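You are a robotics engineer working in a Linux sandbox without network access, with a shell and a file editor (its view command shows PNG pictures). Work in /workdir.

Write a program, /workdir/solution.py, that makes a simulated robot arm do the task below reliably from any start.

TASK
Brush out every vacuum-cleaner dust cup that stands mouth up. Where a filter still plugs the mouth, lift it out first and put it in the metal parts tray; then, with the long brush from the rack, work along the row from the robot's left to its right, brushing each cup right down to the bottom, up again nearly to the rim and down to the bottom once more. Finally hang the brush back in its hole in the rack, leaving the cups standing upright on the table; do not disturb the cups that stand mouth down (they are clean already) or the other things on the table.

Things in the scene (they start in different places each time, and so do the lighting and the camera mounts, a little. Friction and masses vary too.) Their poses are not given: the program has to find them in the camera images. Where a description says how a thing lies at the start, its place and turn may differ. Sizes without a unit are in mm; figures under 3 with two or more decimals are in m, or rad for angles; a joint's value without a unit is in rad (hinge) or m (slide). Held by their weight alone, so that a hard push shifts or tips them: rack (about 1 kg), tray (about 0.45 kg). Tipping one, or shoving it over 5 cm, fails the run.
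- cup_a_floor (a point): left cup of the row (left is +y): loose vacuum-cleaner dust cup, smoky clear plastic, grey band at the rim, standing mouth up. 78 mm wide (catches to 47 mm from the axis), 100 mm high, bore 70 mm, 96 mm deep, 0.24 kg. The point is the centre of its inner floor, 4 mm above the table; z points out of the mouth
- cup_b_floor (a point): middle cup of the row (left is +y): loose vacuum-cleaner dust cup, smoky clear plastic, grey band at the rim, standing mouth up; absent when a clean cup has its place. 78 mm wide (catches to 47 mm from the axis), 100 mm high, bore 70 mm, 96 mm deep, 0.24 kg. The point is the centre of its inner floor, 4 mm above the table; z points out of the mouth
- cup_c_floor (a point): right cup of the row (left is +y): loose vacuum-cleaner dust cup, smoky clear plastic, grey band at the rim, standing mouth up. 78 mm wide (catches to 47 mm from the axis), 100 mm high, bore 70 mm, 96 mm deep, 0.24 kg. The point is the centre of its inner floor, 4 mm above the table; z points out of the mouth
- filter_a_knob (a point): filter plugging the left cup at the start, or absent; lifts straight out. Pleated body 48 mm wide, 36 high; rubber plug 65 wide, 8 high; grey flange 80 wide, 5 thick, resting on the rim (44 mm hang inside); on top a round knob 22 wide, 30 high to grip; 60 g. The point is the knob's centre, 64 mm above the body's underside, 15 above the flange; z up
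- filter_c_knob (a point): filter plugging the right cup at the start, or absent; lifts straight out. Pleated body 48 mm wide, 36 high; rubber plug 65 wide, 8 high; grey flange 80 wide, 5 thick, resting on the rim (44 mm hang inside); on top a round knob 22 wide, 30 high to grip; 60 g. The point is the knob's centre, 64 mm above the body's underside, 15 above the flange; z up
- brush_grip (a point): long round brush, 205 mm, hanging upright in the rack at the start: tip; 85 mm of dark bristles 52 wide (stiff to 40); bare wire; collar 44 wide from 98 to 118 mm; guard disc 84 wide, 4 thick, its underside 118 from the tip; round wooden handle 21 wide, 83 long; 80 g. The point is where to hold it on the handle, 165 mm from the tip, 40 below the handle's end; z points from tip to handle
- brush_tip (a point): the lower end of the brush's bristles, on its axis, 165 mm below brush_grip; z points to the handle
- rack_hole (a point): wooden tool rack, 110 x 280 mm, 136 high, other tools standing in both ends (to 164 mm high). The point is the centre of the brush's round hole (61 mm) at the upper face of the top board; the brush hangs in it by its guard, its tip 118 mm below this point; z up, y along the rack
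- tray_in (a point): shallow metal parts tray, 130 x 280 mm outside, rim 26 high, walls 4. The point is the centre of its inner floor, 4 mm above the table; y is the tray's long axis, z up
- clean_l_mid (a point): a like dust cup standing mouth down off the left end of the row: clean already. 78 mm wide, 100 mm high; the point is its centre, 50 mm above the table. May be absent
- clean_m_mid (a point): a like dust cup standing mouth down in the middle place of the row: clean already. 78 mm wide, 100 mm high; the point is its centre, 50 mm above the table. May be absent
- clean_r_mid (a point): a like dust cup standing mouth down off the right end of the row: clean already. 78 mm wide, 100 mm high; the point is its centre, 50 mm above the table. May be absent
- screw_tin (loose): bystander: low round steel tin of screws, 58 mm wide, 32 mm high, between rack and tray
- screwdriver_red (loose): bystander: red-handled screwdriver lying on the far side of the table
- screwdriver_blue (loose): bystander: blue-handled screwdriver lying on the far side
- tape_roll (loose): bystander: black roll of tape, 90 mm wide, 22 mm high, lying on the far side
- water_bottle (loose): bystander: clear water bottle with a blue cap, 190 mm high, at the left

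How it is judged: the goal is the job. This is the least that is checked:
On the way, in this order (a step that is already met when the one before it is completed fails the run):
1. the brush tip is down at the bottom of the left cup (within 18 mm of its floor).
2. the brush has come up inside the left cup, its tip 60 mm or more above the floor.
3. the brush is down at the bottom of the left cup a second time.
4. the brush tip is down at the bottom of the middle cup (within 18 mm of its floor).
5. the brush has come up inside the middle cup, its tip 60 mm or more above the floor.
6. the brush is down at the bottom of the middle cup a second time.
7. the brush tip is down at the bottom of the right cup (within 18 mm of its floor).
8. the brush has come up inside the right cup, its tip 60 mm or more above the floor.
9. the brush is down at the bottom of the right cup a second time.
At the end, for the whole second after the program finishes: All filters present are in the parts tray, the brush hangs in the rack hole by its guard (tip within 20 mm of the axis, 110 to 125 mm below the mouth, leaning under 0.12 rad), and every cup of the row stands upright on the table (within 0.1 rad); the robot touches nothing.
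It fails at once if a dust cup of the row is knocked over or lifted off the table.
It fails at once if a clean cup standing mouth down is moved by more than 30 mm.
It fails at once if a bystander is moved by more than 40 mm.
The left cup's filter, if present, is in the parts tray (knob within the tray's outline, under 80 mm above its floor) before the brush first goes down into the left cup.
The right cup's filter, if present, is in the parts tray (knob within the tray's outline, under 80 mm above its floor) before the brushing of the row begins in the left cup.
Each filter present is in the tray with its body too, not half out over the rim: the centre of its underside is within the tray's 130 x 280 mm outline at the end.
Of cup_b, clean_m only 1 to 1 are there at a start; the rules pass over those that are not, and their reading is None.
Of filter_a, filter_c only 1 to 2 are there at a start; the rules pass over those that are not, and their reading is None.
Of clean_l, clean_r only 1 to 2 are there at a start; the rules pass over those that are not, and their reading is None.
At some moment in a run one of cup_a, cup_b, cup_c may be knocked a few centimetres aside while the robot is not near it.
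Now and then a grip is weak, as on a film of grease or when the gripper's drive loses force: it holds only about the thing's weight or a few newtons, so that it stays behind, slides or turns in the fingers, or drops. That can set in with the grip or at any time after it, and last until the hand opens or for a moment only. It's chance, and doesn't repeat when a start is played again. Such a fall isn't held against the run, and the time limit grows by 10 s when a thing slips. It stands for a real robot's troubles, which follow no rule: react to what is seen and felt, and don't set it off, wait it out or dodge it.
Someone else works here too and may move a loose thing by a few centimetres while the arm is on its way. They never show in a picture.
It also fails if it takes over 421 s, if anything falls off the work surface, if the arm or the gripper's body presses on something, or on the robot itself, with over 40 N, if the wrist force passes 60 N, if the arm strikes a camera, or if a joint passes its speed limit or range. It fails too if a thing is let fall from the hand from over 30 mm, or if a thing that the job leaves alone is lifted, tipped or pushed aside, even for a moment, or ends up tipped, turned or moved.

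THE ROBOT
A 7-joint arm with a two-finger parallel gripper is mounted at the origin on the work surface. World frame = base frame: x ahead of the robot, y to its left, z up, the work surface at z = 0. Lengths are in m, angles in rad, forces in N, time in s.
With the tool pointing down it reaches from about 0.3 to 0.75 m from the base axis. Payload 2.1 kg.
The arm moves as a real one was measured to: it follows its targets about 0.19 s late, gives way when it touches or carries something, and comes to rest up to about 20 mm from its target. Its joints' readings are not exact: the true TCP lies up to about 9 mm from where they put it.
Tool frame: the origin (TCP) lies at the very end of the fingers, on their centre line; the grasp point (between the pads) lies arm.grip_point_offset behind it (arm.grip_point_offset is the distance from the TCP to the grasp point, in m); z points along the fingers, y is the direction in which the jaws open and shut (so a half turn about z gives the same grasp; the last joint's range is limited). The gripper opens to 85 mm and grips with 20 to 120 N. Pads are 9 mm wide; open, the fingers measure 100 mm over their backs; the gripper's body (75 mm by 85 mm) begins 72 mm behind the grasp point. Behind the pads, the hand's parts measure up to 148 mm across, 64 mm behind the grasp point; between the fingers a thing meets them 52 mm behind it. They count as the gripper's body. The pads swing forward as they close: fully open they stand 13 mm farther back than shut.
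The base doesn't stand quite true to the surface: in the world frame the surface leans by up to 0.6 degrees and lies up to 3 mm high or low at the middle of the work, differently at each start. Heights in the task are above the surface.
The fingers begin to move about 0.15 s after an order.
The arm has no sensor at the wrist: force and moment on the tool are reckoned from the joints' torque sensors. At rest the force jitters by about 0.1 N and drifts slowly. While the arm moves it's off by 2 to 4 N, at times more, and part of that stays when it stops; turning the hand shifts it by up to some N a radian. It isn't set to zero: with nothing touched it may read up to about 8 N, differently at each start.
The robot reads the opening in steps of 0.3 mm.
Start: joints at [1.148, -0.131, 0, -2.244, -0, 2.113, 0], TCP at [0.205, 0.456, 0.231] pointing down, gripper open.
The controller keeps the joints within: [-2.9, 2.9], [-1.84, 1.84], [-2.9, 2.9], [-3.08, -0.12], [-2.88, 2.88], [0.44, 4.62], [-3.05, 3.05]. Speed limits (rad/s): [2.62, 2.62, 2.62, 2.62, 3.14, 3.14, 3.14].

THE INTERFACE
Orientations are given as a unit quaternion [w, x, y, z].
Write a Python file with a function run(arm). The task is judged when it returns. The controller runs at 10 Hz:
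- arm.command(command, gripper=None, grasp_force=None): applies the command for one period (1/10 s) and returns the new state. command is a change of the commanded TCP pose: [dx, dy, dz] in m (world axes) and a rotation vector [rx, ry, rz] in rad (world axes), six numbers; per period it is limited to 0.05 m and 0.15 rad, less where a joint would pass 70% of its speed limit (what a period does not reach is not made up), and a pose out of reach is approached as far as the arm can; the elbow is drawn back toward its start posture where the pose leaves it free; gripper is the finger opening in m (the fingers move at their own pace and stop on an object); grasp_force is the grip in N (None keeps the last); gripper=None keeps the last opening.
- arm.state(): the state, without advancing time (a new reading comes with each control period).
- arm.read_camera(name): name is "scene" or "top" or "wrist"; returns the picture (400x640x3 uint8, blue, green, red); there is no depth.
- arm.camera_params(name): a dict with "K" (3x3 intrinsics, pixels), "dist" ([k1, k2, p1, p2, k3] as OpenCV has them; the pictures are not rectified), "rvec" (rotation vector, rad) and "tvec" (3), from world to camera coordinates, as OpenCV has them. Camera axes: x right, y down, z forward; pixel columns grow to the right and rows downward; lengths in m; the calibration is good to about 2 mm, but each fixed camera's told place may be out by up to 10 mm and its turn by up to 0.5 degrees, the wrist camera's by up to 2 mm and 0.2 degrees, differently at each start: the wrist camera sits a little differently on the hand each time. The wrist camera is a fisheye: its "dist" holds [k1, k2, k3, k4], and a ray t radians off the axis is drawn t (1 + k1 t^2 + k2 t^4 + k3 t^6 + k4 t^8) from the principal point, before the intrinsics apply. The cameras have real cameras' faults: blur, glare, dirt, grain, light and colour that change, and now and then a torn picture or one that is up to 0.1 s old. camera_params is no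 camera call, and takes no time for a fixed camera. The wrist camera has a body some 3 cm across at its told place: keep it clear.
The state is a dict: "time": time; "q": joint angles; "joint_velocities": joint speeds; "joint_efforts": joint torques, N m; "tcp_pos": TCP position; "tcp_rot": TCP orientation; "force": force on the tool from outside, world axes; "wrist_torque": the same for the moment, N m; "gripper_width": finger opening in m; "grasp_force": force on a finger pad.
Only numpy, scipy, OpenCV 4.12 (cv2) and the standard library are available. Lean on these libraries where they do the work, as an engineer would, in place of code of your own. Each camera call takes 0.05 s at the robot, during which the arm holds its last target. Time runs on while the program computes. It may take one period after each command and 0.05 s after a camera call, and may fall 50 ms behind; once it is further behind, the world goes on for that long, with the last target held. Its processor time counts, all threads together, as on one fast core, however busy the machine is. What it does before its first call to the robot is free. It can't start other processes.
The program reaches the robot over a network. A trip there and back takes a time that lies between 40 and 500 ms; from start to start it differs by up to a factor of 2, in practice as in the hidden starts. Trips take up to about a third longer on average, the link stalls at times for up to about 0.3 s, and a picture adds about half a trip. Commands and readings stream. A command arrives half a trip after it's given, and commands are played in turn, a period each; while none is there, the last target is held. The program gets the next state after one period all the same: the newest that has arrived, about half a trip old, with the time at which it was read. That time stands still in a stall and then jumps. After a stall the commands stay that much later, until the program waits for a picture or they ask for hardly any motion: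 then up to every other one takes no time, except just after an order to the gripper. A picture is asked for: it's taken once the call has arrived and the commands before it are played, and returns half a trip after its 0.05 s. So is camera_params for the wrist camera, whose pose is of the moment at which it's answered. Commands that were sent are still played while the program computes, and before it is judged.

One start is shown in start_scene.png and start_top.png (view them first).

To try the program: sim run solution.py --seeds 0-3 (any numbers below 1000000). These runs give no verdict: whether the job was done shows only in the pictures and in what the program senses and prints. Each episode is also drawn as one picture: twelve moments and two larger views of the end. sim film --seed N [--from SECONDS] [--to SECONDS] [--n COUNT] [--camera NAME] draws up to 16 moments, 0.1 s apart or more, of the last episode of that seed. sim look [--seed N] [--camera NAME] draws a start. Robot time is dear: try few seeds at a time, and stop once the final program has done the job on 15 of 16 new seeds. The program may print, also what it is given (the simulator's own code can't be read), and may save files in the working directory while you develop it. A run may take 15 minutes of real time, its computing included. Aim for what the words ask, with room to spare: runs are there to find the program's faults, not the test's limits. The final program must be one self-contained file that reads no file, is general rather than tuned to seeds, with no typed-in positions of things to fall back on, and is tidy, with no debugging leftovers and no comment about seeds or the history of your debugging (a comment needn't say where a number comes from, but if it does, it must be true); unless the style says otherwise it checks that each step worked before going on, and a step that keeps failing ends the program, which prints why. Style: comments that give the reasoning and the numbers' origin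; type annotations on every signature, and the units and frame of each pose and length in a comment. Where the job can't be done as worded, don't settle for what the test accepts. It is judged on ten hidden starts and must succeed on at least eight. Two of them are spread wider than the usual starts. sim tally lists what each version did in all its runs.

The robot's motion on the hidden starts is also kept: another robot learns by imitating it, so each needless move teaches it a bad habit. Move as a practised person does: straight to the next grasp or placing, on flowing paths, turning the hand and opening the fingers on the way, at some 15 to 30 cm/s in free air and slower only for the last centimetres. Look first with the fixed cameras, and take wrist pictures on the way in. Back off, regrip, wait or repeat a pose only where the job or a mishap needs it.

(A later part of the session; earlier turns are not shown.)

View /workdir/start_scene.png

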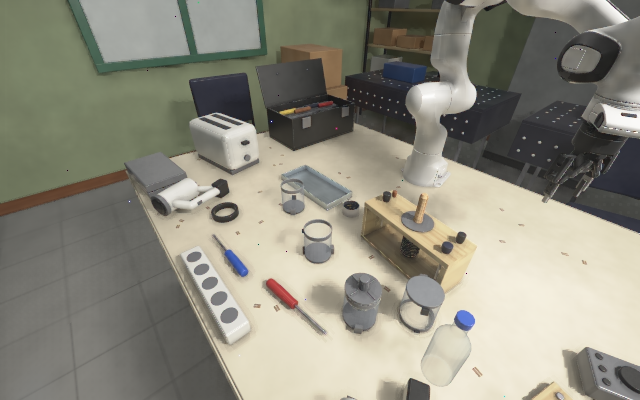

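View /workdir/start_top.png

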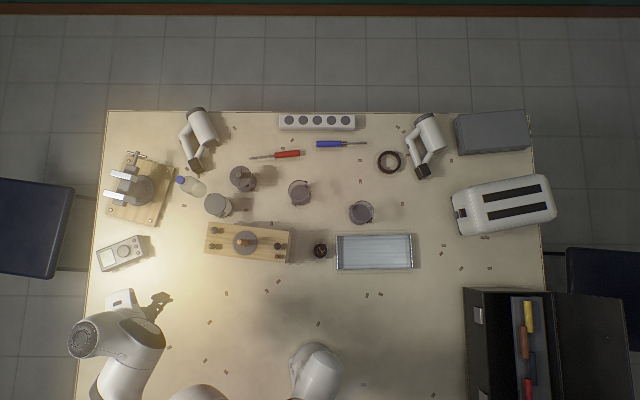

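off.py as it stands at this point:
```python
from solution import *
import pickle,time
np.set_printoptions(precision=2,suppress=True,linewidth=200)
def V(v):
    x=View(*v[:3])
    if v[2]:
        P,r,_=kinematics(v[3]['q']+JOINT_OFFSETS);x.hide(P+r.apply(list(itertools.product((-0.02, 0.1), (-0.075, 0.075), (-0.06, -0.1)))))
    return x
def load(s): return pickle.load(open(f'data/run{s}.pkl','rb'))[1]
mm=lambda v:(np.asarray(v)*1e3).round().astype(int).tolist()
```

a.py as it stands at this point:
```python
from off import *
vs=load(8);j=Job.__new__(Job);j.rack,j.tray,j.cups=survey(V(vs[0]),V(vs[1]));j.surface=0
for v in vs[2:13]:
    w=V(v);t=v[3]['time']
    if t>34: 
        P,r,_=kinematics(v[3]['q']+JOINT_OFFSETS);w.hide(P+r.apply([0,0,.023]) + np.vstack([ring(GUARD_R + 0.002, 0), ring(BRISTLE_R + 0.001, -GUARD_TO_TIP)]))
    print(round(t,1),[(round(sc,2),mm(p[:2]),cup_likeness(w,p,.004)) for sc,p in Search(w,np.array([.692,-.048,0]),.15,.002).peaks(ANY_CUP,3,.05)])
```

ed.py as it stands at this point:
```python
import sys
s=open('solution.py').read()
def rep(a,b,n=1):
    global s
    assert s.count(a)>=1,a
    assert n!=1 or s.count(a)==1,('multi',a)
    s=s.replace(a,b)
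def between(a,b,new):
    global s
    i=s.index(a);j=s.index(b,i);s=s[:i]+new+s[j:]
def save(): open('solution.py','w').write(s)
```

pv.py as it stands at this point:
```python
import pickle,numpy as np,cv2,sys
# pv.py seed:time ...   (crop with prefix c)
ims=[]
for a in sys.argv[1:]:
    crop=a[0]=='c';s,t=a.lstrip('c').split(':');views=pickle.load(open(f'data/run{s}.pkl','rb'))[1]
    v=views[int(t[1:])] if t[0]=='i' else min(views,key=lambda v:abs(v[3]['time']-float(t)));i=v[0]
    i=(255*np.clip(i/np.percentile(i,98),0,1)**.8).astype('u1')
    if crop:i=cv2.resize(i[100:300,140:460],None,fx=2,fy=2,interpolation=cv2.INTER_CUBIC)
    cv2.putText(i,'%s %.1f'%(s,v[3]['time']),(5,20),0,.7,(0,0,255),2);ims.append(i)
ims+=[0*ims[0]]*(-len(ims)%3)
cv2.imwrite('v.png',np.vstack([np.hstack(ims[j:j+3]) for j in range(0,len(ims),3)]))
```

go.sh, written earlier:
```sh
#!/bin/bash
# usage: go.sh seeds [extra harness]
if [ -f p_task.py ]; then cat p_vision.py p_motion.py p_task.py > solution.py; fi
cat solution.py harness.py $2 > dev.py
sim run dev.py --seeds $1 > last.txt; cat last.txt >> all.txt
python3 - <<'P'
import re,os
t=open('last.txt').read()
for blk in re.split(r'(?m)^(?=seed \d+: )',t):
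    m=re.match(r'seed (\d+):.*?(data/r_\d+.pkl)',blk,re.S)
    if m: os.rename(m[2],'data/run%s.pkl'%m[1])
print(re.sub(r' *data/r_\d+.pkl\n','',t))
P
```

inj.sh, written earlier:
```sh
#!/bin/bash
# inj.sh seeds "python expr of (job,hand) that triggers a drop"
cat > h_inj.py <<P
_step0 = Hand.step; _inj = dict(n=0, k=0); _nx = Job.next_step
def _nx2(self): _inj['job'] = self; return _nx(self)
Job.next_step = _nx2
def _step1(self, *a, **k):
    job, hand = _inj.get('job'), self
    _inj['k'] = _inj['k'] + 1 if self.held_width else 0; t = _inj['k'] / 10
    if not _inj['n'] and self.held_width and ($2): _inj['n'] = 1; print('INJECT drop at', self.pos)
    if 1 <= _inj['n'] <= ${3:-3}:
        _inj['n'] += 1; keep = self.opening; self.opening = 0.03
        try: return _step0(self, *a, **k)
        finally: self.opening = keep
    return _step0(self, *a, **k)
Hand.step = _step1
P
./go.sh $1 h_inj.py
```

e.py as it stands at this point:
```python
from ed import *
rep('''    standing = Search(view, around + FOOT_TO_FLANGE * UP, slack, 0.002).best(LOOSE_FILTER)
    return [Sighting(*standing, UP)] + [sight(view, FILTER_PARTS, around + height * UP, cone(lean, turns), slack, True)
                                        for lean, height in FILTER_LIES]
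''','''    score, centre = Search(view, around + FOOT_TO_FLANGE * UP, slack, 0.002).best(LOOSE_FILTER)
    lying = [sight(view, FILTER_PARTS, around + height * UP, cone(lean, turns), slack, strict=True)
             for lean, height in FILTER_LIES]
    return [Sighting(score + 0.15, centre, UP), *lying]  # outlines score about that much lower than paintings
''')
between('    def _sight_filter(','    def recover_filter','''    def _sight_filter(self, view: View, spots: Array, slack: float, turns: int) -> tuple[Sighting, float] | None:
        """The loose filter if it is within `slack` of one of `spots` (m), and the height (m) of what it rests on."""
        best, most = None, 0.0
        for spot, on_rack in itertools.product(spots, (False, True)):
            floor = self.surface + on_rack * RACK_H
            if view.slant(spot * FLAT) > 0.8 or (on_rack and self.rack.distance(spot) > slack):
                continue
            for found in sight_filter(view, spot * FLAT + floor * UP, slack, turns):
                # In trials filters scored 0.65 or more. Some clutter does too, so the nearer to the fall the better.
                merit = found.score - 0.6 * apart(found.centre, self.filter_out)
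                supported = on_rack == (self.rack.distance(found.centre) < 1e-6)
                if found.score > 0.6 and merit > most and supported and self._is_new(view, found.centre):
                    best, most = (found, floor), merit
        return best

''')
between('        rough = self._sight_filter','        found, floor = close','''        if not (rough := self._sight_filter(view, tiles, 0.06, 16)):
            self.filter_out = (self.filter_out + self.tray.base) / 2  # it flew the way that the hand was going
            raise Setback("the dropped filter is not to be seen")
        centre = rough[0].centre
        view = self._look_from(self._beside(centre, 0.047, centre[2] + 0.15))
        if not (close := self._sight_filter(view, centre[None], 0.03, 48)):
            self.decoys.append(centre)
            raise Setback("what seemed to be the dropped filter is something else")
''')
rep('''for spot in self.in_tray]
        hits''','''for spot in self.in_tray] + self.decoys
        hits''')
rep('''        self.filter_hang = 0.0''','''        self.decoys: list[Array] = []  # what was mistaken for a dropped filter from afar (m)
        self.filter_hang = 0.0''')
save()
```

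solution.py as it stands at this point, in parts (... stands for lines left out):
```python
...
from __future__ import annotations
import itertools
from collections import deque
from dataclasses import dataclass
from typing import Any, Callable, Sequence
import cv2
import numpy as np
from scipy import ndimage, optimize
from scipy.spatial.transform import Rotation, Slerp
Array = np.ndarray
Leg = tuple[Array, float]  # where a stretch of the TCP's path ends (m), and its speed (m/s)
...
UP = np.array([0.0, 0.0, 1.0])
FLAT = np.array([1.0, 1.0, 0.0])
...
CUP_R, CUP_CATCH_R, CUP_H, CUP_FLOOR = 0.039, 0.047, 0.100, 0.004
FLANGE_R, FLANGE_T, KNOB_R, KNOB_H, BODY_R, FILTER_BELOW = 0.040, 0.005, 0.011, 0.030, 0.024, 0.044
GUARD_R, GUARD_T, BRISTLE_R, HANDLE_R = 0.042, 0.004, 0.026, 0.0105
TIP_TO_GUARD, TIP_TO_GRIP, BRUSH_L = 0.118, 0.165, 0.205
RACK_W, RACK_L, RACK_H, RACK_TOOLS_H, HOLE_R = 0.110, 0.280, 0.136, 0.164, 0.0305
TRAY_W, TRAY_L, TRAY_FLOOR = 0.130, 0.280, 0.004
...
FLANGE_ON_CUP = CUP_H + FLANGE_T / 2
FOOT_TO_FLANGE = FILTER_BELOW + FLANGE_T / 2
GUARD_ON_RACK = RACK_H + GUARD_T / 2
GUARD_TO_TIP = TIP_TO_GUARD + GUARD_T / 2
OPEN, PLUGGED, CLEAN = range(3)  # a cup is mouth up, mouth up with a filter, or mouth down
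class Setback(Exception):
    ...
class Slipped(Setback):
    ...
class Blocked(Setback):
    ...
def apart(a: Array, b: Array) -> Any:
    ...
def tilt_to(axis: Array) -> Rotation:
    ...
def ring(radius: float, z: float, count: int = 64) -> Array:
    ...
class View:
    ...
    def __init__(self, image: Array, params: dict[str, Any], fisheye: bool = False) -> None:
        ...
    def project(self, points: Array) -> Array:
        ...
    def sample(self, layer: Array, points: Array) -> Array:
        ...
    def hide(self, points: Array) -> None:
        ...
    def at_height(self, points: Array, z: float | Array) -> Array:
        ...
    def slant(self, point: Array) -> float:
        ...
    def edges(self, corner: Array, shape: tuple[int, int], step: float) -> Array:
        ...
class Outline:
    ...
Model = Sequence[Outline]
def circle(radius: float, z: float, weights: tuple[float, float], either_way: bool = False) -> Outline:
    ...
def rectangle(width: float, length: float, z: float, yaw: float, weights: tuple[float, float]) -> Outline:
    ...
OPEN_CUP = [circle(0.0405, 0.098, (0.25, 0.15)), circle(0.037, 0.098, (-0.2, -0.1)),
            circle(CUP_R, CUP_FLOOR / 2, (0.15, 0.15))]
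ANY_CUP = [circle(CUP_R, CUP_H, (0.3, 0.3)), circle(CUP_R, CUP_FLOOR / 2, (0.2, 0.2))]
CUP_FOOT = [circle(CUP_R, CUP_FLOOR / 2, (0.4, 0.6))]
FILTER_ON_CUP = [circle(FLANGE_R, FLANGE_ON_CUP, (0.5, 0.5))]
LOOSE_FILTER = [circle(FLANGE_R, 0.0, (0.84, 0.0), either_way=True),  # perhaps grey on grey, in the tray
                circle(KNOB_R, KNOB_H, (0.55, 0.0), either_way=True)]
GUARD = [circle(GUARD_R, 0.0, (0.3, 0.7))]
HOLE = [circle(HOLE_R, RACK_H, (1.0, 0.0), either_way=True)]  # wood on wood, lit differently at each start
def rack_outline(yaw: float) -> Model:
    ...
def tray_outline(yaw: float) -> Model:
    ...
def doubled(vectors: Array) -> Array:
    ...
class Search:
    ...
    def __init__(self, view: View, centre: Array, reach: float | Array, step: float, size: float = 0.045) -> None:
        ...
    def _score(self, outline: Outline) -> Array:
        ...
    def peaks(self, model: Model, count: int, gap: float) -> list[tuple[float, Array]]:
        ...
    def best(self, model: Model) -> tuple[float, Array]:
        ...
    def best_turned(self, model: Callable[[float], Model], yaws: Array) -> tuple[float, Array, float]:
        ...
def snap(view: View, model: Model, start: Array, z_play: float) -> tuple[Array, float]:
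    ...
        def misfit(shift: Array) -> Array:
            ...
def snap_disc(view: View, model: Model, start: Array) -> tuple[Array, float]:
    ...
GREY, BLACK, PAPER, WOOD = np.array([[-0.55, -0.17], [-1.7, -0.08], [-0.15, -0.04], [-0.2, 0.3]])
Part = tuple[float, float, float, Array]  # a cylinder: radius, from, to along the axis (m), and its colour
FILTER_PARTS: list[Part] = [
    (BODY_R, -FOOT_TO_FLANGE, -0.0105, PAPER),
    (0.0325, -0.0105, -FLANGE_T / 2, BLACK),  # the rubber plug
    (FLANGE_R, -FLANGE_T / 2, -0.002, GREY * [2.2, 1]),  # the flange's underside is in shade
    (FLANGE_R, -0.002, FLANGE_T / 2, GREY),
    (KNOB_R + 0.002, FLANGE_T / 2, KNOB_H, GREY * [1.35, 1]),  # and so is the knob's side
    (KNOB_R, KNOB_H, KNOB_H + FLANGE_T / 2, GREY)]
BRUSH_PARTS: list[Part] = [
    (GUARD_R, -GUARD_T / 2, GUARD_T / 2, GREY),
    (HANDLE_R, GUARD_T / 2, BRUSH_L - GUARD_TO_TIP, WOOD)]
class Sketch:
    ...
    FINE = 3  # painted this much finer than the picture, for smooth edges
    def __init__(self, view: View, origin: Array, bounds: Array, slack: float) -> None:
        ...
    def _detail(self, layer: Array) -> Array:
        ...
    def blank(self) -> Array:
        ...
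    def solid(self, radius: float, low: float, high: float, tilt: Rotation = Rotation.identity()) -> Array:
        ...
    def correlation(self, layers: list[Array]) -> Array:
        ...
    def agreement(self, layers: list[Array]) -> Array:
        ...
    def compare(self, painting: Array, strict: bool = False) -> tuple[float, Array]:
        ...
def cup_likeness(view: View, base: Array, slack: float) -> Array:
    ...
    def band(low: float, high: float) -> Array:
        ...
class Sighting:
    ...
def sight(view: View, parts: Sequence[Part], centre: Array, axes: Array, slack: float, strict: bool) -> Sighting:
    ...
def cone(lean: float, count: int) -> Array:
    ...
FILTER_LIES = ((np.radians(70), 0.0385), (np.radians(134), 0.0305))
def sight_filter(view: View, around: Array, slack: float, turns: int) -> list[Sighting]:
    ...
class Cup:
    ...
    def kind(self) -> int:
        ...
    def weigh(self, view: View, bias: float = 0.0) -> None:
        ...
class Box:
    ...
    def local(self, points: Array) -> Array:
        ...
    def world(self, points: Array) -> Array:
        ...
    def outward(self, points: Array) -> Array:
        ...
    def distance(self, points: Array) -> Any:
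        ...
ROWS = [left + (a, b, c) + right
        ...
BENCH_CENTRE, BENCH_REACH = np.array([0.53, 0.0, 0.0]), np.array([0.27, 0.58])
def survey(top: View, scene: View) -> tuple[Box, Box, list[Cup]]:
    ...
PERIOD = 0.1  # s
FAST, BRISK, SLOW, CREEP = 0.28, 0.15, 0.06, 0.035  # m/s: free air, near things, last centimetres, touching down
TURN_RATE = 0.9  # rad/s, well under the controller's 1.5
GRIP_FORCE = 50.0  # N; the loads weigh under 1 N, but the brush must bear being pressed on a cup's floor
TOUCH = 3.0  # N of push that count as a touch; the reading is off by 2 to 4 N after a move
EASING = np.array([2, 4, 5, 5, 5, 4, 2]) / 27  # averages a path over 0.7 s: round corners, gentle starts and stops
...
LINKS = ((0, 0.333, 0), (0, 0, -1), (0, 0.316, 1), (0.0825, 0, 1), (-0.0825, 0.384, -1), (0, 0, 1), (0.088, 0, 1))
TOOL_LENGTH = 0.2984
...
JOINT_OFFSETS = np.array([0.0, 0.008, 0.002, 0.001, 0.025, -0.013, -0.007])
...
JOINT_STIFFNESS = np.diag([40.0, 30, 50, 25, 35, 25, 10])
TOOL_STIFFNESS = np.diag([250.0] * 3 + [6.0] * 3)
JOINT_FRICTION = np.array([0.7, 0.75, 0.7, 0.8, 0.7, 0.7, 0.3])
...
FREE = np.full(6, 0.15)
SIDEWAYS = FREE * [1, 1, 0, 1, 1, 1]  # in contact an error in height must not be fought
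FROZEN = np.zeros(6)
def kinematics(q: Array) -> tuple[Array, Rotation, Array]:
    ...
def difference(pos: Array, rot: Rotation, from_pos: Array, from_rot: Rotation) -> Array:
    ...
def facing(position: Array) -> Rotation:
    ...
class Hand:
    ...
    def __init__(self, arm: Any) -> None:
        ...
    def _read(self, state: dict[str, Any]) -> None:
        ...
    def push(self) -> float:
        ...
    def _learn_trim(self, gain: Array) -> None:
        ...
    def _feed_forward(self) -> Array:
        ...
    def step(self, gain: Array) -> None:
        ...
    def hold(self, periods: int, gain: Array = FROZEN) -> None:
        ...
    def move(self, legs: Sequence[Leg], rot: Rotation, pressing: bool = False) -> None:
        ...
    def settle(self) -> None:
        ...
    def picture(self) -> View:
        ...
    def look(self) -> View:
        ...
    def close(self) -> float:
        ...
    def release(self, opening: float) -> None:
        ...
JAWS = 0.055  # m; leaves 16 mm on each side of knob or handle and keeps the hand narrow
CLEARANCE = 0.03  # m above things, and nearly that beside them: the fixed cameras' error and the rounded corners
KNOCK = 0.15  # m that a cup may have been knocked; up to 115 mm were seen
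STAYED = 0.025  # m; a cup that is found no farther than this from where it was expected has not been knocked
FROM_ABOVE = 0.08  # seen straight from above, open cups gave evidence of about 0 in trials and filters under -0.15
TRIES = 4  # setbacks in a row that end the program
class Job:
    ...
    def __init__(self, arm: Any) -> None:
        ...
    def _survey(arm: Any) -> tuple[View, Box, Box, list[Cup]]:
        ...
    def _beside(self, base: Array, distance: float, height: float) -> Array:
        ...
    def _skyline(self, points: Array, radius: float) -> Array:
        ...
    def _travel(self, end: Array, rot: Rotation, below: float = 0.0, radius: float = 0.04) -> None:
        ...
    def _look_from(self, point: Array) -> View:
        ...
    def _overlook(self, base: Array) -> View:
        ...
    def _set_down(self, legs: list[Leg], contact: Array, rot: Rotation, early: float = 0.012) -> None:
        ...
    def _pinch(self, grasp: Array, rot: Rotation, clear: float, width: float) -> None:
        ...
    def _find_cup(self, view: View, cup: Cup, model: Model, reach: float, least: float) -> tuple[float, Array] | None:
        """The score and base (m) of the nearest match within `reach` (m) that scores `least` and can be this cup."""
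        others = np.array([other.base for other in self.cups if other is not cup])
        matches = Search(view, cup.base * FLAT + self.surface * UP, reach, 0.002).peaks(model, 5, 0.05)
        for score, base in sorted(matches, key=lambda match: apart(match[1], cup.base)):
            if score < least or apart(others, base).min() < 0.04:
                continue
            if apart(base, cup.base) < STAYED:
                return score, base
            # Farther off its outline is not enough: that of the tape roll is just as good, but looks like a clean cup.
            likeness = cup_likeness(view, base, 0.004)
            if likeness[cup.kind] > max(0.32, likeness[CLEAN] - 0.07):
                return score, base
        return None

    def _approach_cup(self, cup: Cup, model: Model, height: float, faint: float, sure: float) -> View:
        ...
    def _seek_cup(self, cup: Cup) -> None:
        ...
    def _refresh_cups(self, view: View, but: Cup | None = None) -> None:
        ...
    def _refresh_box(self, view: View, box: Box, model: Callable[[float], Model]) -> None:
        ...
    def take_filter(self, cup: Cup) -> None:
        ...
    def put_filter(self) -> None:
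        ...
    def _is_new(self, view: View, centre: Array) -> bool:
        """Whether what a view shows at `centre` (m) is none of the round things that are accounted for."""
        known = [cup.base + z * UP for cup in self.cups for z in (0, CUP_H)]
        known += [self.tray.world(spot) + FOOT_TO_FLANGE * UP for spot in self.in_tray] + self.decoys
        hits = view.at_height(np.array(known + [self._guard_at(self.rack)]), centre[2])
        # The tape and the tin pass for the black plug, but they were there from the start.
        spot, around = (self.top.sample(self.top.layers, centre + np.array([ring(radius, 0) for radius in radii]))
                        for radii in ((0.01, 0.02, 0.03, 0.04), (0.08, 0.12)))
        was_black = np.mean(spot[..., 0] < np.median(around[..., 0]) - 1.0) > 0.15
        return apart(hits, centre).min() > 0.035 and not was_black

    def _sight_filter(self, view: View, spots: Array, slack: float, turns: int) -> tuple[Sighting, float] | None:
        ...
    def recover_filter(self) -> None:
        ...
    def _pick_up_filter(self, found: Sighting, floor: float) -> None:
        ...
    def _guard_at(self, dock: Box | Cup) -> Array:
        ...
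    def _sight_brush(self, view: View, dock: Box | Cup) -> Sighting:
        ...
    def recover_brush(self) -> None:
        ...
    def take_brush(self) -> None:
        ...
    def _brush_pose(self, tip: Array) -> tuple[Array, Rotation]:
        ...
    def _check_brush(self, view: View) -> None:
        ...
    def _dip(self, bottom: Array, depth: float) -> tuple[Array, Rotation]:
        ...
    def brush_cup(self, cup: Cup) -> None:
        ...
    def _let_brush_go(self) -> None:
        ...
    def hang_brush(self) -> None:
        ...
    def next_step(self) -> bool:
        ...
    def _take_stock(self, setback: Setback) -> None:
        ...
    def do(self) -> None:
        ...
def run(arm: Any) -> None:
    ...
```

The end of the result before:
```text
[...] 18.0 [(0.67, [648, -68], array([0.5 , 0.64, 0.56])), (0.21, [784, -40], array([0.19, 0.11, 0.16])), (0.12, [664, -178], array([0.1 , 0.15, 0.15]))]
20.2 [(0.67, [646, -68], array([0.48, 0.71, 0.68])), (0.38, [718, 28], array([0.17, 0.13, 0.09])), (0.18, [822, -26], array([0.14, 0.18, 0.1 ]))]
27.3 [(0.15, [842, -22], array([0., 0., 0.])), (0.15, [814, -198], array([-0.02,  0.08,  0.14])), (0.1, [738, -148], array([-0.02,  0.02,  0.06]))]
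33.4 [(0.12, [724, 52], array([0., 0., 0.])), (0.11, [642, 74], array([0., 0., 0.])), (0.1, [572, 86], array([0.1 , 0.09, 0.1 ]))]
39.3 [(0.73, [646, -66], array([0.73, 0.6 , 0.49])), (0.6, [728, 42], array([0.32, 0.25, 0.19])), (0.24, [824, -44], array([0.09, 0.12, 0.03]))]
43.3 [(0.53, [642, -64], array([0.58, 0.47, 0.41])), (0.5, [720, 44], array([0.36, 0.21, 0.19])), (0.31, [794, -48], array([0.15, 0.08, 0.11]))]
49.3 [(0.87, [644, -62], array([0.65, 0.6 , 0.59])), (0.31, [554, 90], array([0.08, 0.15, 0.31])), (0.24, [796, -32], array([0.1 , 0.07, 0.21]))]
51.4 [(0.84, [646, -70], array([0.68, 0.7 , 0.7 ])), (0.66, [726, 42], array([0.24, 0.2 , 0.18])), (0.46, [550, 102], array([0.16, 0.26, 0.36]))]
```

```bash
cd /workdir && cat > a.py <<'P'
from off import *
K=lambda s:pickle.load(open(f'data/keep/run{s}.pkl','rb'))[1]
def test(name,v,px=None):
    for sc,p in Search(v,v.eye*FLAT+.0465*UP,.2,.002).peaks(LOOSE_FILTER,3,.05):
        if sc<.45: continue
        b=v.sample(v.layers,p+np.array([ring(FLANGE_R+d,0) for d in (-.009,-.003,.003,.009)]))[...,0]
        print(name,round(sc,2),v.project(p).round(),'sharp %.2f'%(np.abs(b[2]-b[1]).mean()/np.abs(b[3]-b[0]).mean()),'paint %.2f'%sight(v,FILTER_PARTS,p,UP[None],.004,True).score,'corr %.2f'%sight(v,FILTER_PARTS,p,UP[None],.004,False).score)
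for s in (9,12,14,16): test(s,V(K(s)[-3]))
for s,i in ((12,3),(12,4),(12,5),(12,6),(9,3),(9,4)): test((s,i),V(load(s)[i]))
P
python3 a.py
```

```text
9 0.67 [283. 118.] sharp 0.82 paint 0.42 corr 0.57
9 0.52 [275.  71.] sharp 0.70 paint 0.62 corr 0.57
12 0.62 [336.  50.] sharp 0.56 paint 0.47 corr 0.57
12 0.6 [340. 199.] sharp 0.55 paint 0.23 corr 0.27
12 0.51 [254. 115.] sharp 0.38 paint 0.25 corr 0.14
14 0.7 [312. 149.] sharp 0.74 paint 0.08 corr 0.00
14 0.49 [249.  83.] sharp 0.54 paint 0.45 corr 0.52
16 0.77 [321. 139.] sharp 0.96 paint 0.31 corr 0.26
16 0.58 [424.  89.] sharp 0.41 paint 0.16 corr 0.24
16 0.57 [281.  53.] sharp 0.69 paint 0.63 corr 0.58
(12, 3) 0.63 [330.  36.] sharp 0.59 paint 0.51 corr 0.61
(12, 3) 0.56 [250. 103.] sharp 0.38 paint 0.28 corr 0.14
(12, 4) 0.59 [340.  40.] sharp 0.56 paint 0.45 corr 0.50
(12, 5) 0.6 [350.  54.] sharp 0.60 paint 0.48 corr 0.59
(12, 6) 0.56 [346.  45.] sharp 0.50 paint 0.40 corr 0.48
(9, 3) 0.66 [288.  94.] sharp 0.81 paint 0.37 corr 0.46
(9, 3) 0.56 [273.  36.] sharp 2.23 paint 0.33 corr 0.26
(9, 4) 0.59 [304. 168.] sharp 0.83 paint 0.39 corr 0.57
(9, 4) 0.47 [281. 104.] sharp 0.68 paint 0.50 corr 0.47
```

```bash
cd /workdir && cat > e.py <<'P'
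from ed import *
rep('''    return [Sighting(score + 0.15, centre, UP), *lying]  # outlines score about that much lower than paintings
''','''    # The hand's shadow is round too, but soft: under half of its step lies within 3 mm, against 0.7 or more.
    rings = centre + np.array([ring(FLANGE_R + offset, 0.0) for offset in (-0.009, -0.003, 0.003, 0.009)])
    far_in, near_in, near_out, far_out = view.sample(view.layers, rings)[..., 0]
    sharp = np.abs(near_out - near_in).mean() > 0.6 * np.abs(far_out - far_in).mean()
    return [Sighting((score + 0.15) * sharp, centre, UP), *lying]  # outlines score 0.15 lower than paintings
''')
rep('''            if likeness[cup.kind] > max(0.32, likeness[CLEAN] - 0.07):''','''            on_table = min(self.tray.distance(base), self.rack.distance(base)) > 1e-6
            if on_table and likeness[cup.kind] > max(0.15, likeness[CLEAN] - 0.05):''')
rep('''# Farther off its outline is not enough: that of the tape roll is just as good, but looks like a clean cup.''','''# Farther off the outline is not enough. The filters in the tray, the brush's guard and the tape roll have
            # one just as good; the tape looks most like a clean cup.''')
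save()
P
python3 e.py; ./go.sh 8; ./inj.sh 12,13,14 "t>1.2"
```

```text
seed 8: ran (77.22 s, 0.6 s of it while the program computed)
  peaks (forces smoothed over 0.04 s; joint_speed as a share of its limit): {'wrist_N': 7.63, 'joint_speed': 0.46}; upsets: ['cup_c knocked at 15.6 s', 'cup_b was moved 16 mm at 21.9 s']
  printed:
    [  1.8] D[599, 336]-inf F[527, 114]-0.14 O[692, -48]0.68 F[641, -180]-0.25 rack [365, 255] tray [430, -115]
    [  7.9] take_filter cup 0.91 [0, 10] | disc 0.83 z -1 | close [-1, 3, -1] 19 50
    [ 13.1] put_filter release -0.6
    [ 24.1] take_filter nocup | cup 0.69 [6, 112] | cup 0.93 [0, 0] | disc 0.89 z -1 | close [-2, 2, 1] 19 49
    [ 29.7] put_filter release 2.5
    [ 36.0] take_brush disc 0.95 z 140 | close [0, 0, 0] 19 49
    [ 46.0] brush_cup cup 0.4 [0, 0] | foot 0.36 | top 89 push 3.9
    [ 55.7] brush_cup cup 0.35 [-4, 0] | foot 0.38 | top 88 push 5.7
    [ 65.5] brush_cup cup 0.43 [0, 0] | foot 0.36 | top 86 push 5.8
    [ 75.8] hang_brush hole 0.98 | release 7.8 | disc 0.91 z 139
    [ 75.8] Done: the filters are in the tray, the cups are brushed and the brush hangs in the rack.
seed 8 drawn, picture: /workdir/pics/film_83_8.png
1 run

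seed 12: ran (76.7 s, 4.03 s of it while the program computed)
  peaks (forces smoothed over 0.04 s; joint_speed as a share of its limit): {'wrist_N': 8.48, 'joint_speed': 0.33}; upsets: ['cup_a knocked at 15.1 s']
  printed:
    [  1.6] D[665, 366]-inf F[542, 102]-0.28 O[707, 60]0.50 F[557, -180]-0.28 D[596, -423]-inf rack [415, -95] tray [370, 305]
    [  7.9] take_filter cup 0.99 [4, 2] | disc 0.89 z -1 | close [-1, 2, -3] 19 49
    [  9.1] INJECT drop at [0.549 0.111 0.15 ]
    [ 10.1] put_filter 
    [ 10.1] Trying again: the fingers have lost what they held.
    [ 17.7] recover_filter sightF 0.76 [343, 322, 30] [-0.275 -0.665 -0.695] | sightF 0.68 [343, 320, 30] [-0.275 -0.665 -0.695]
    [ 24.2] take_filter cup 0.98 [4, -12] | disc 0.95 z -1 | close [0, 2, -3] 20 50
    [ 30.4] put_filter release -1.5
    [ 36.6] take_brush disc 1.0 z 137 | close [-1, 1, 0] 19 49
    [ 47.4] brush_cup cup 0.48 [68, 6] | foot 0.32 | top 88 push 4.1
    [ 56.5] brush_cup cup 0.43 [0, -2] | foot 0.33 | top 87 push 4.5
    [ 66.1] brush_cup cup 0.5 [0, 2] | foot 0.4 | top 88 push 4.2
    [ 75.2] hang_brush hole 0.48 | release 3.6 | disc 0.91 z 137
    [ 75.2] Done: the filters are in the tray, the cups are brushed and the brush hangs in the rack.
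seed 13: ran (50.99 s, 9.16 s of it while the program computed)
  peaks (forces smoothed over 0.04 s; joint_speed as a share of its limit): {'wrist_N': 5.14, 'joint_speed': 0.45}; upsets: ['cup_b was moved 32 mm at 6.1 s', 'cup_a knocked at 48.3 s']
  printed:
    [  1.5] D[485, 462]-inf F[710, 96]-0.17 O[662, -57]0.60 F[671, -183]-0.22 D[617, -399]-inf rack [585, 185] tray [510, -195]
    [  8.0] take_filter cup 0.96 [0, 2] | disc 0.97 z -1 | close [-1, 0, 1] 19 50
    [  9.2] INJECT drop at [0.713 0.098 0.157]
    [ 10.2] put_filter 
    [ 10.2] Trying again: the fingers have lost what they held.
    [ 24.2] recover_filter sightF 0.72 [762, -288, 30] [ 0.665 -0.275 -0.695] | sightF 0.91 [754, -306, 46] [0. 0. 1.] | close [-19, -1, -1] 0 0 | release 1.0
    [ 24.2] Trying again: the fingers closed to 0 mm instead of 22 mm.
    [ 36.7] recover_filter sightF 0.65 [727, -292, 30] [-0.665  0.275 -0.695] | sightF 0.82 [755, -304, 46] [0. 0. 1.] | close [-19, 1, -1] 0 0 | release -1.1
    [ 36.7] Trying again: the fingers closed to 0 mm instead of 22 mm.
    [ 49.4] recover_filter sightF 0.65 [727, -294, 30] [-0.665  0.275 -0.695] | sightF 0.83 [755, -306, 46] [0. 0. 1.] | close [-17, 0, -7] 0 0 | release 5.0
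    [ 49.4] Stopped: the fingers closed to 0 mm instead of 22 mm.
seed 14: ran (29.32 s, 9.44 s of it while the program computed)
  peaks (forces smoothed over 0.04 s; joint_speed as a share of its limit): {'wrist_N': 4.5, 'joint_speed': 0.37}
  printed:
    [  1.4] D[569, 375]-inf F[569, 240]-0.23 O[626, 6]0.70 F[629, -117]-0.28 rack [455, -205] tray [385, 235]
    [  7.0] take_filter cup 0.87 [6, -2] | disc 0.94 z 0 | close [-1, 1, -2] 19 50
    [  8.2] INJECT drop at [0.574 0.245 0.157]
    [  9.1] put_filter 
    [  9.1] Trying again: the fingers have lost what they held.
    [ 16.4] recover_filter sightF 0.63 [358, 361, 38] [0.    0.94  0.342] | noF
    [ 16.4] Trying again: what seemed to be the dropped filter is something else.
    [ 23.4] recover_filter sightF 0.69 [478, 296, 46] [0. 0. 1.] | noF
    [ 23.4] Trying again: what seemed to be the dropped filter is something else.
    [ 27.9] recover_filter noF
    [ 27.9] Stopped: the dropped filter is not to be seen.
seed 12 drawn, picture: /workdir/pics/film_86_12.png
seed 13 drawn, picture: /workdir/pics/film_86_13.png
seed 14 drawn, picture: /workdir/pics/film_86_14.png
3 run
```

```bash
cd /workdir && python3 pv.py 13:i3 13:i4 13:i5 14:i3 14:i4 14:i6 12:i3 12:i4 14:i5
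```

View /workdir/v.png

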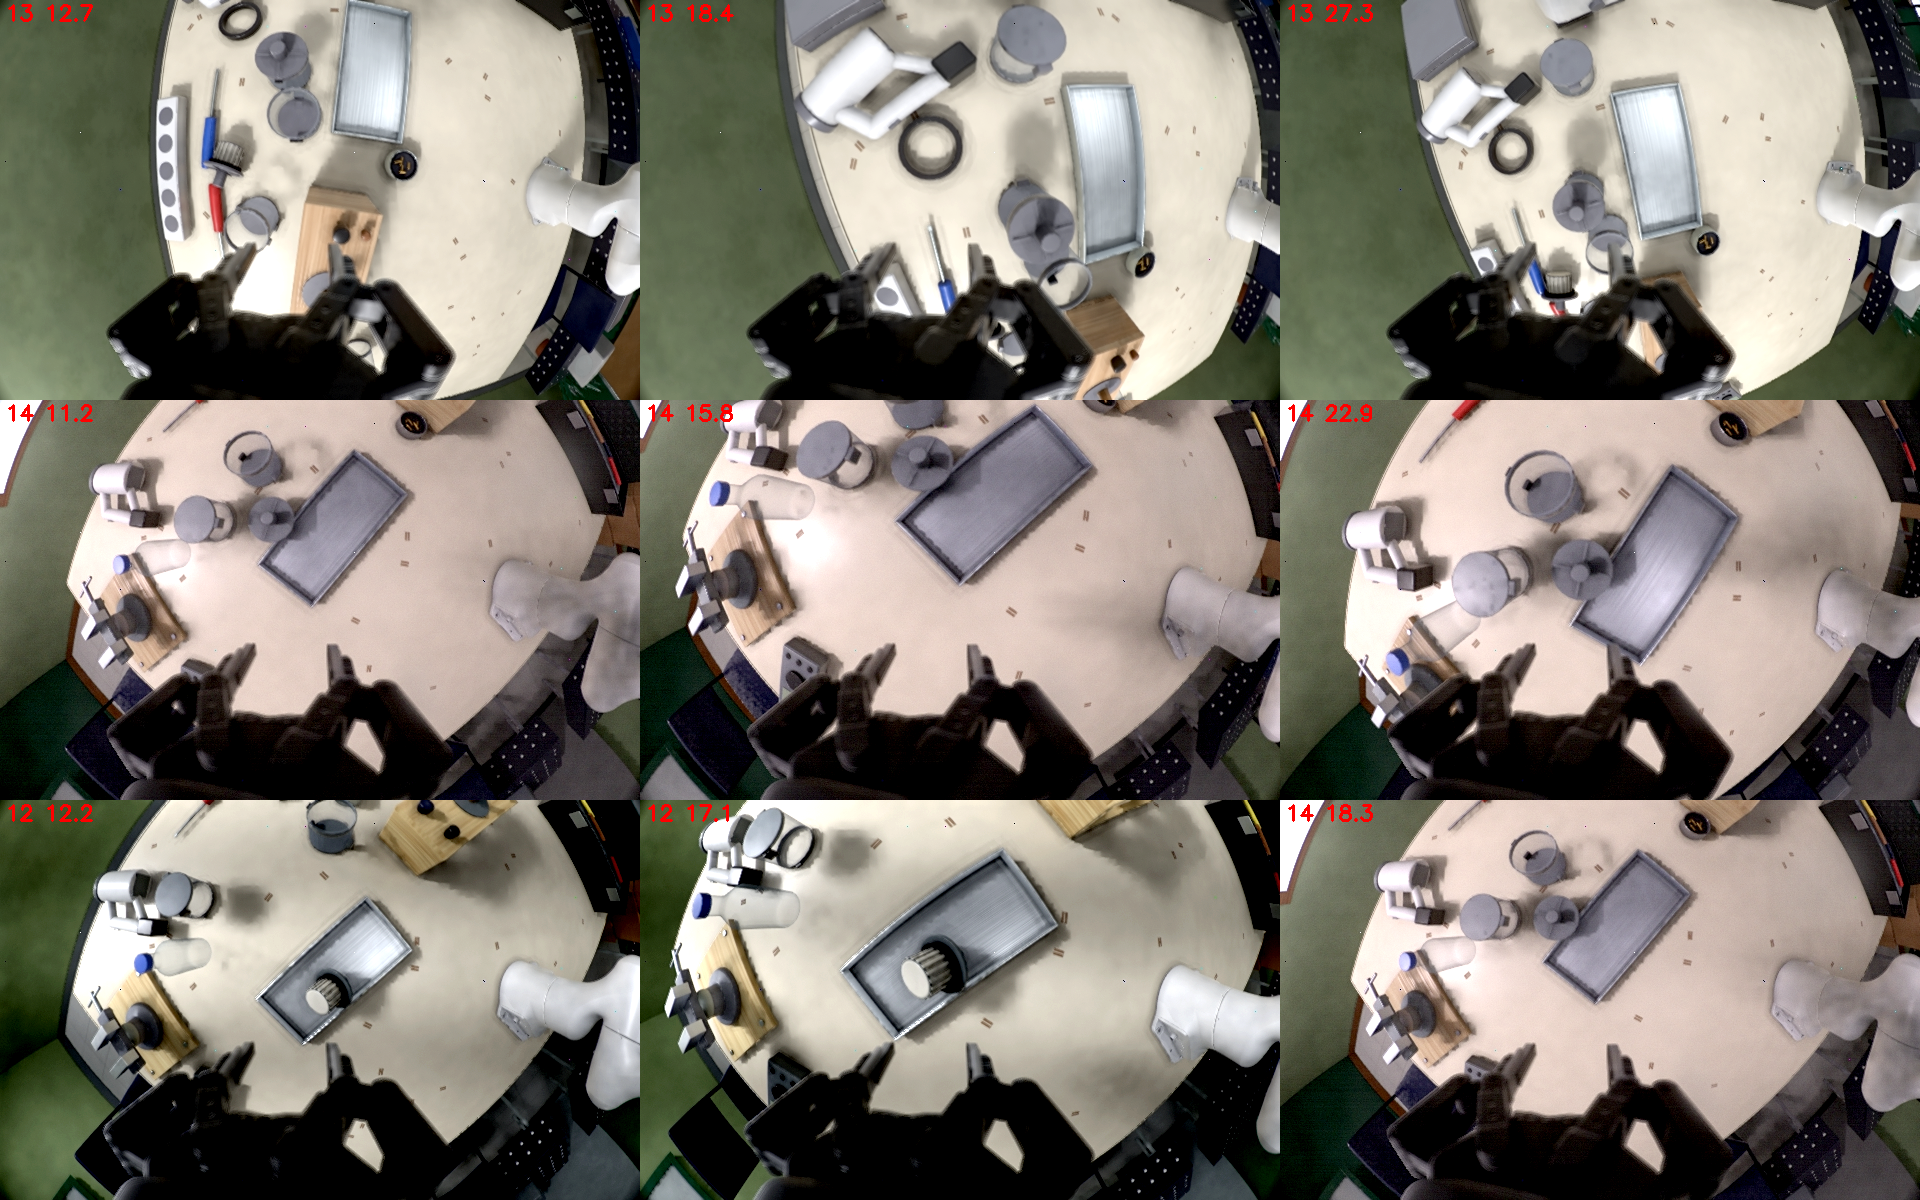

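```bash
cd /workdir && cat > a.py <<'P'
from off import *
T=V(load(13)[0])
for c in ([.762,-.288,.03],[.754,-.306,.046],[.727,-.292,.03],[.77,0,.038]):
    c=np.array(c);ar=np.median(T.sample(T.layers,c+np.array([ring(r,0) for r in (.08,.12)]))[...,0])
    sp=T.sample(T.layers,c+np.array([ring(r,0) for r in (.01,.02,.03,.04,.05)]))[...,0]-ar
    print(ar,(sp<-1).mean(1),(sp<-.7).mean(1),sp.min(1))
for s,i in ((14,3),(14,4),(14,6),(9,3),(9,4)):
    v=V(load(s)[i]);p=np.array([.478,.296,.0465]) if s==14 else np.array([.561,.26,.0465])
    print([round(Search(v,p,.03,.002,z).best(LOOSE_FILTER)[0],2) for z in (.045,.12,.16)],[round(f.score,2) for f in sight_filter(v,p*FLAT,.03,16)])
P
python3 a.py
```

```text
4.8234987 [0.   0.   0.28 0.14 0.23] [0.   0.11 0.45 0.27 0.34] [-0.33 -0.88 -1.18 -1.24 -1.27]
4.822287 [0.   0.   0.11 0.25 0.16] [0.   0.17 0.44 0.38 0.34] [-0.14 -0.93 -1.05 -1.38 -1.31]
4.576844 [0.   0.   0.02 0.   0.  ] [0.27 0.12 0.09 0.05 0.05] [-0.89 -0.91 -1.01 -0.83 -0.84]
4.5401883 [0. 0. 0. 0. 0.] [0. 0. 0. 0. 0.] [ 0.35  0.28  0.01 -0.69 -0.65]
[0.37, 0.55, 0.57] [np.float64(0.52), 0.48, 0.38]
[0.39, 0.54, 0.56] [np.float64(0.54), 0.62, 0.5]
[0.37, 0.51, 0.53] [np.float64(0.52), 0.39, 0.36]
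[0.52, 0.62, 0.65] [np.float64(0.67), 0.35, 0.33]
[0.51, 0.59, 0.58] [np.float64(0.66), 0.36, 0.32]
```

```bash
cd /workdir && cat > e.py <<'P'
from ed import *
rep('''    score, centre = Search(view, around + FOOT_TO_FLANGE * UP, slack, 0.002).best(LOOSE_FILTER)
''','''    # The wide margin takes in bare table, by which the edges' strength is judged.
    score, centre = Search(view, around + FOOT_TO_FLANGE * UP, slack, 0.002, 0.12).best(LOOSE_FILTER)
''')
rep("((0.01, 0.02, 0.03, 0.04), (0.08, 0.12)))","((0.01, 0.02, 0.03, 0.04, 0.05), (0.08, 0.12)))")
rep("np.median(around[..., 0]) - 1.0) > 0.15","np.median(around[..., 0]) - 0.7) > 0.1")
save()
P
python3 e.py; ./inj.sh 14,16 "t>1.2"; ./inj.sh 20,21 "job.brush_held and t>2.4"
```

```text
seed 14: ran (81.43 s, 3.86 s of it while the program computed)
  peaks (forces smoothed over 0.04 s; joint_speed as a share of its limit): {'wrist_N': 8.96, 'joint_speed': 0.37}; upsets: ['cup_c knocked at 47.5 s']
  printed:
    [  1.4] D[569, 375]-inf F[569, 240]-0.23 O[626, 6]0.70 F[629, -117]-0.28 rack [455, -205] tray [385, 235]
    [  7.0] take_filter cup 0.87 [6, -2] | disc 0.94 z 0 | close [-1, 1, -2] 19 50
    [  8.2] INJECT drop at [0.574 0.245 0.157]
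    [  9.1] put_filter 
    [  9.1] Trying again: the fingers have lost what they held.
    [ 19.6] recover_filter sightF 0.72 [478, 296, 46] [0. 0. 1.] | sightF 0.67 [478, 298, 46] [0. 0. 1.] | close [-1, -1, 2] 19 50
    [ 24.3] put_filter release 4.0
    [ 30.6] take_filter cup 0.96 [4, -10] | disc 0.95 z -1 | close [1, 2, -2] 20 50
    [ 36.6] put_filter release 1.5
    [ 42.4] take_brush disc 1.0 z 138 | close [-1, 1, -1] 19 49
    [ 53.1] brush_cup cup 0.47 [0, -4] | foot 0.38 | top 88 push 3.3
    [ 62.5] brush_cup cup 0.45 [-2, 4] | foot 0.36 | top 86 push 4.4
    [ 71.2] brush_cup cup 0.46 [2, 0] | foot 0.33 | top 87 push 3.7
    [ 80.0] hang_brush hole 0.55 | release 5.0 | disc 0.91 z 137
    [ 80.0] Done: the filters are in the tray, the cups are brushed and the brush hangs in the rack.
seed 16: ran (37.82 s, 11.53 s of it while the program computed)
  peaks (forces smoothed over 0.04 s; joint_speed as a share of its limit): {'wrist_N': 3.73, 'joint_speed': 0.3}; upsets: ['tray was moved 20 mm at 3.8 s']
  printed:
    [  2.1] F[683, 180]-0.24 D[593, 57]-0.24 F[671, -69]-0.26 D[551, -357]-inf rack [460, -100] tray [515, 290]
    [  9.0] take_filter cup 0.9 [2, 10] | disc 0.88 z 3 | close [-1, 0, -2] 19 50
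    [ 10.2] INJECT drop at [0.688 0.195 0.135]
    [ 11.4] put_filter 
    [ 11.4] Trying again: the fingers have lost what they held.
    [ 19.6] recover_filter sightF 0.62 [520, 430, 41] [0.    0.94  0.342] | noF
    [ 19.6] Trying again: what seemed to be the dropped filter is something else.
    [ 28.1] recover_filter sightF 0.6 [585, 236, 41] [0.94  0.    0.342] | noF
    [ 28.1] Trying again: what seemed to be the dropped filter is something else.
    [ 36.3] recover_filter sightF 0.63 [521, 344, 49] [0. 0. 1.] | noF
    [ 36.3] Stopped: what seemed to be the dropped filter is something else.
seed 14 drawn, picture: /workdir/pics/film_88_14.png
seed 16 drawn, picture: /workdir/pics/film_88_16.png
2 run

seed 20: ran (74.49 s, 2.33 s of it while the program computed)
  peaks (forces smoothed over 0.04 s; joint_speed as a share of its limit): {'wrist_N': 5.28, 'joint_speed': 0.43}; upsets: ['cup_b was moved 26 mm at 4.1 s']
  printed:
    [  1.5] F[695, 48]-0.24 O[611, -33]0.55 O[548, -234]0.21 D[470, -417]-inf rack [370, -265] tray [455, 75]
    [  7.8] take_filter cup 0.93 [8, 14] | disc 0.89 z -1 | close [-1, 0, -1] 20 50
    [ 13.0] put_filter release 0.6
    [ 18.6] take_brush disc 0.91 z 137 | close [-1, 1, -1] 19 49
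    [ 21.0] INJECT drop at [ 0.481 -0.126  0.339]
    [ 22.0] brush_cup 
    [ 22.0] Trying again: the fingers have lost what they held.
    [ 29.4] recover_brush sightB 0.22 [376, -239, 137] [ 0.041 -0.234  0.971] | sightB 0.32 [496, -228, 123] [ 0.337 -0.195  0.921] | sightB 0.34 [700, 59, 123] [-0.238  0.     0.971] | sightB 0.69 [619, -12, 123] [ 0.337 -0.195  0.921]
    [ 36.4] take_brush sightB 0.5 [617, -11, 123] [ 0.272 -0.157  0.949] | disc 0.59 z 118 | close [0, 3, -2] 20 48
    [ 45.8] brush_cup cup 0.48 [0, -4] | foot 0.38 | top 89 push 1.4
    [ 54.7] brush_cup cup 0.47 [2, 0] | foot 0.38 | top 89 push -1.3
    [ 64.1] brush_cup cup 0.48 [0, 0] | foot 0.37 | top 91 push -0.4
    [ 73.0] hang_brush hole 0.96 | release 3.1 | disc 0.91 z 136
    [ 73.0] Done: the filters are in the tray, the cups are brushed and the brush hangs in the rack.
seed 21: ran (38.73 s, 4.57 s of it while the program computed)
  peaks (forces smoothed over 0.04 s; joint_speed as a share of its limit): {'wrist_N': 7.86, 'joint_speed': 0.33}
  printed:
    [  1.4] D[608, 381]-inf F[650, 228]-0.24 O[695, 120]0.64 O[689, -162]0.20 D[623, -360]-inf rack [395, 225] tray [450, -155]
    [  7.8] take_filter cup 0.87 [-6, -4] | disc 0.86 z -1 | close [-1, -1, -2] 20 49
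    [ 13.9] put_filter release 3.8
    [ 19.9] take_brush disc 1.0 z 135 | close [-1, 0, 0] 19 49
    [ 22.3] INJECT drop at [0.536 0.248 0.319]
    [ 23.6] brush_cup cup 0.35 [-2, -2]
    [ 23.6] Trying again: the fingers have lost what they held.
    [ 28.1] recover_brush sightB 0.37 [615, 265, 122] [0.376 0.101 0.921] | sightB 0.31 [674, 129, 122] [0.041 0.234 0.971] | sightB 0.29 [641, 225, 122] [0.376 0.101 0.921] | sightB 0.26 [726, 82, 122] [-0.04   0.069  0.997]
    [ 28.1] Trying again: the brush has fallen and stands neither in the rack nor in a cup.
    [ 32.7] recover_brush sightB 0.39 [618, 265, 122] [-0.222 -0.222  0.949] | sightB 0.3 [674, 125, 122] [0.119 0.206 0.971] | sightB 0.29 [642, 227, 122] [0.376 0.101 0.921] | sightB 0.27 [727, 82, 122] [0.    0.159 0.987]
    [ 32.7] Trying again: the brush has fallen and stands neither in the rack nor in a cup.
    [ 37.3] recover_brush sightB 0.39 [616, 264, 122] [0.389 0.    0.921] | sightB 0.31 [674, 125, 122] [0.119 0.206 0.971] | sightB 0.28 [641, 227, 122] [0.376 0.101 0.921] | sightB 0.28 [726, 81, 122] [0.    0.159 0.987]
    [ 37.3] Stopped: the brush has fallen and stands neither in the rack nor in a cup.
seed 20 drawn, picture: /workdir/pics/film_90_20.png
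seed 21 drawn, picture: /workdir/pics/film_90_21.png
2 run
```

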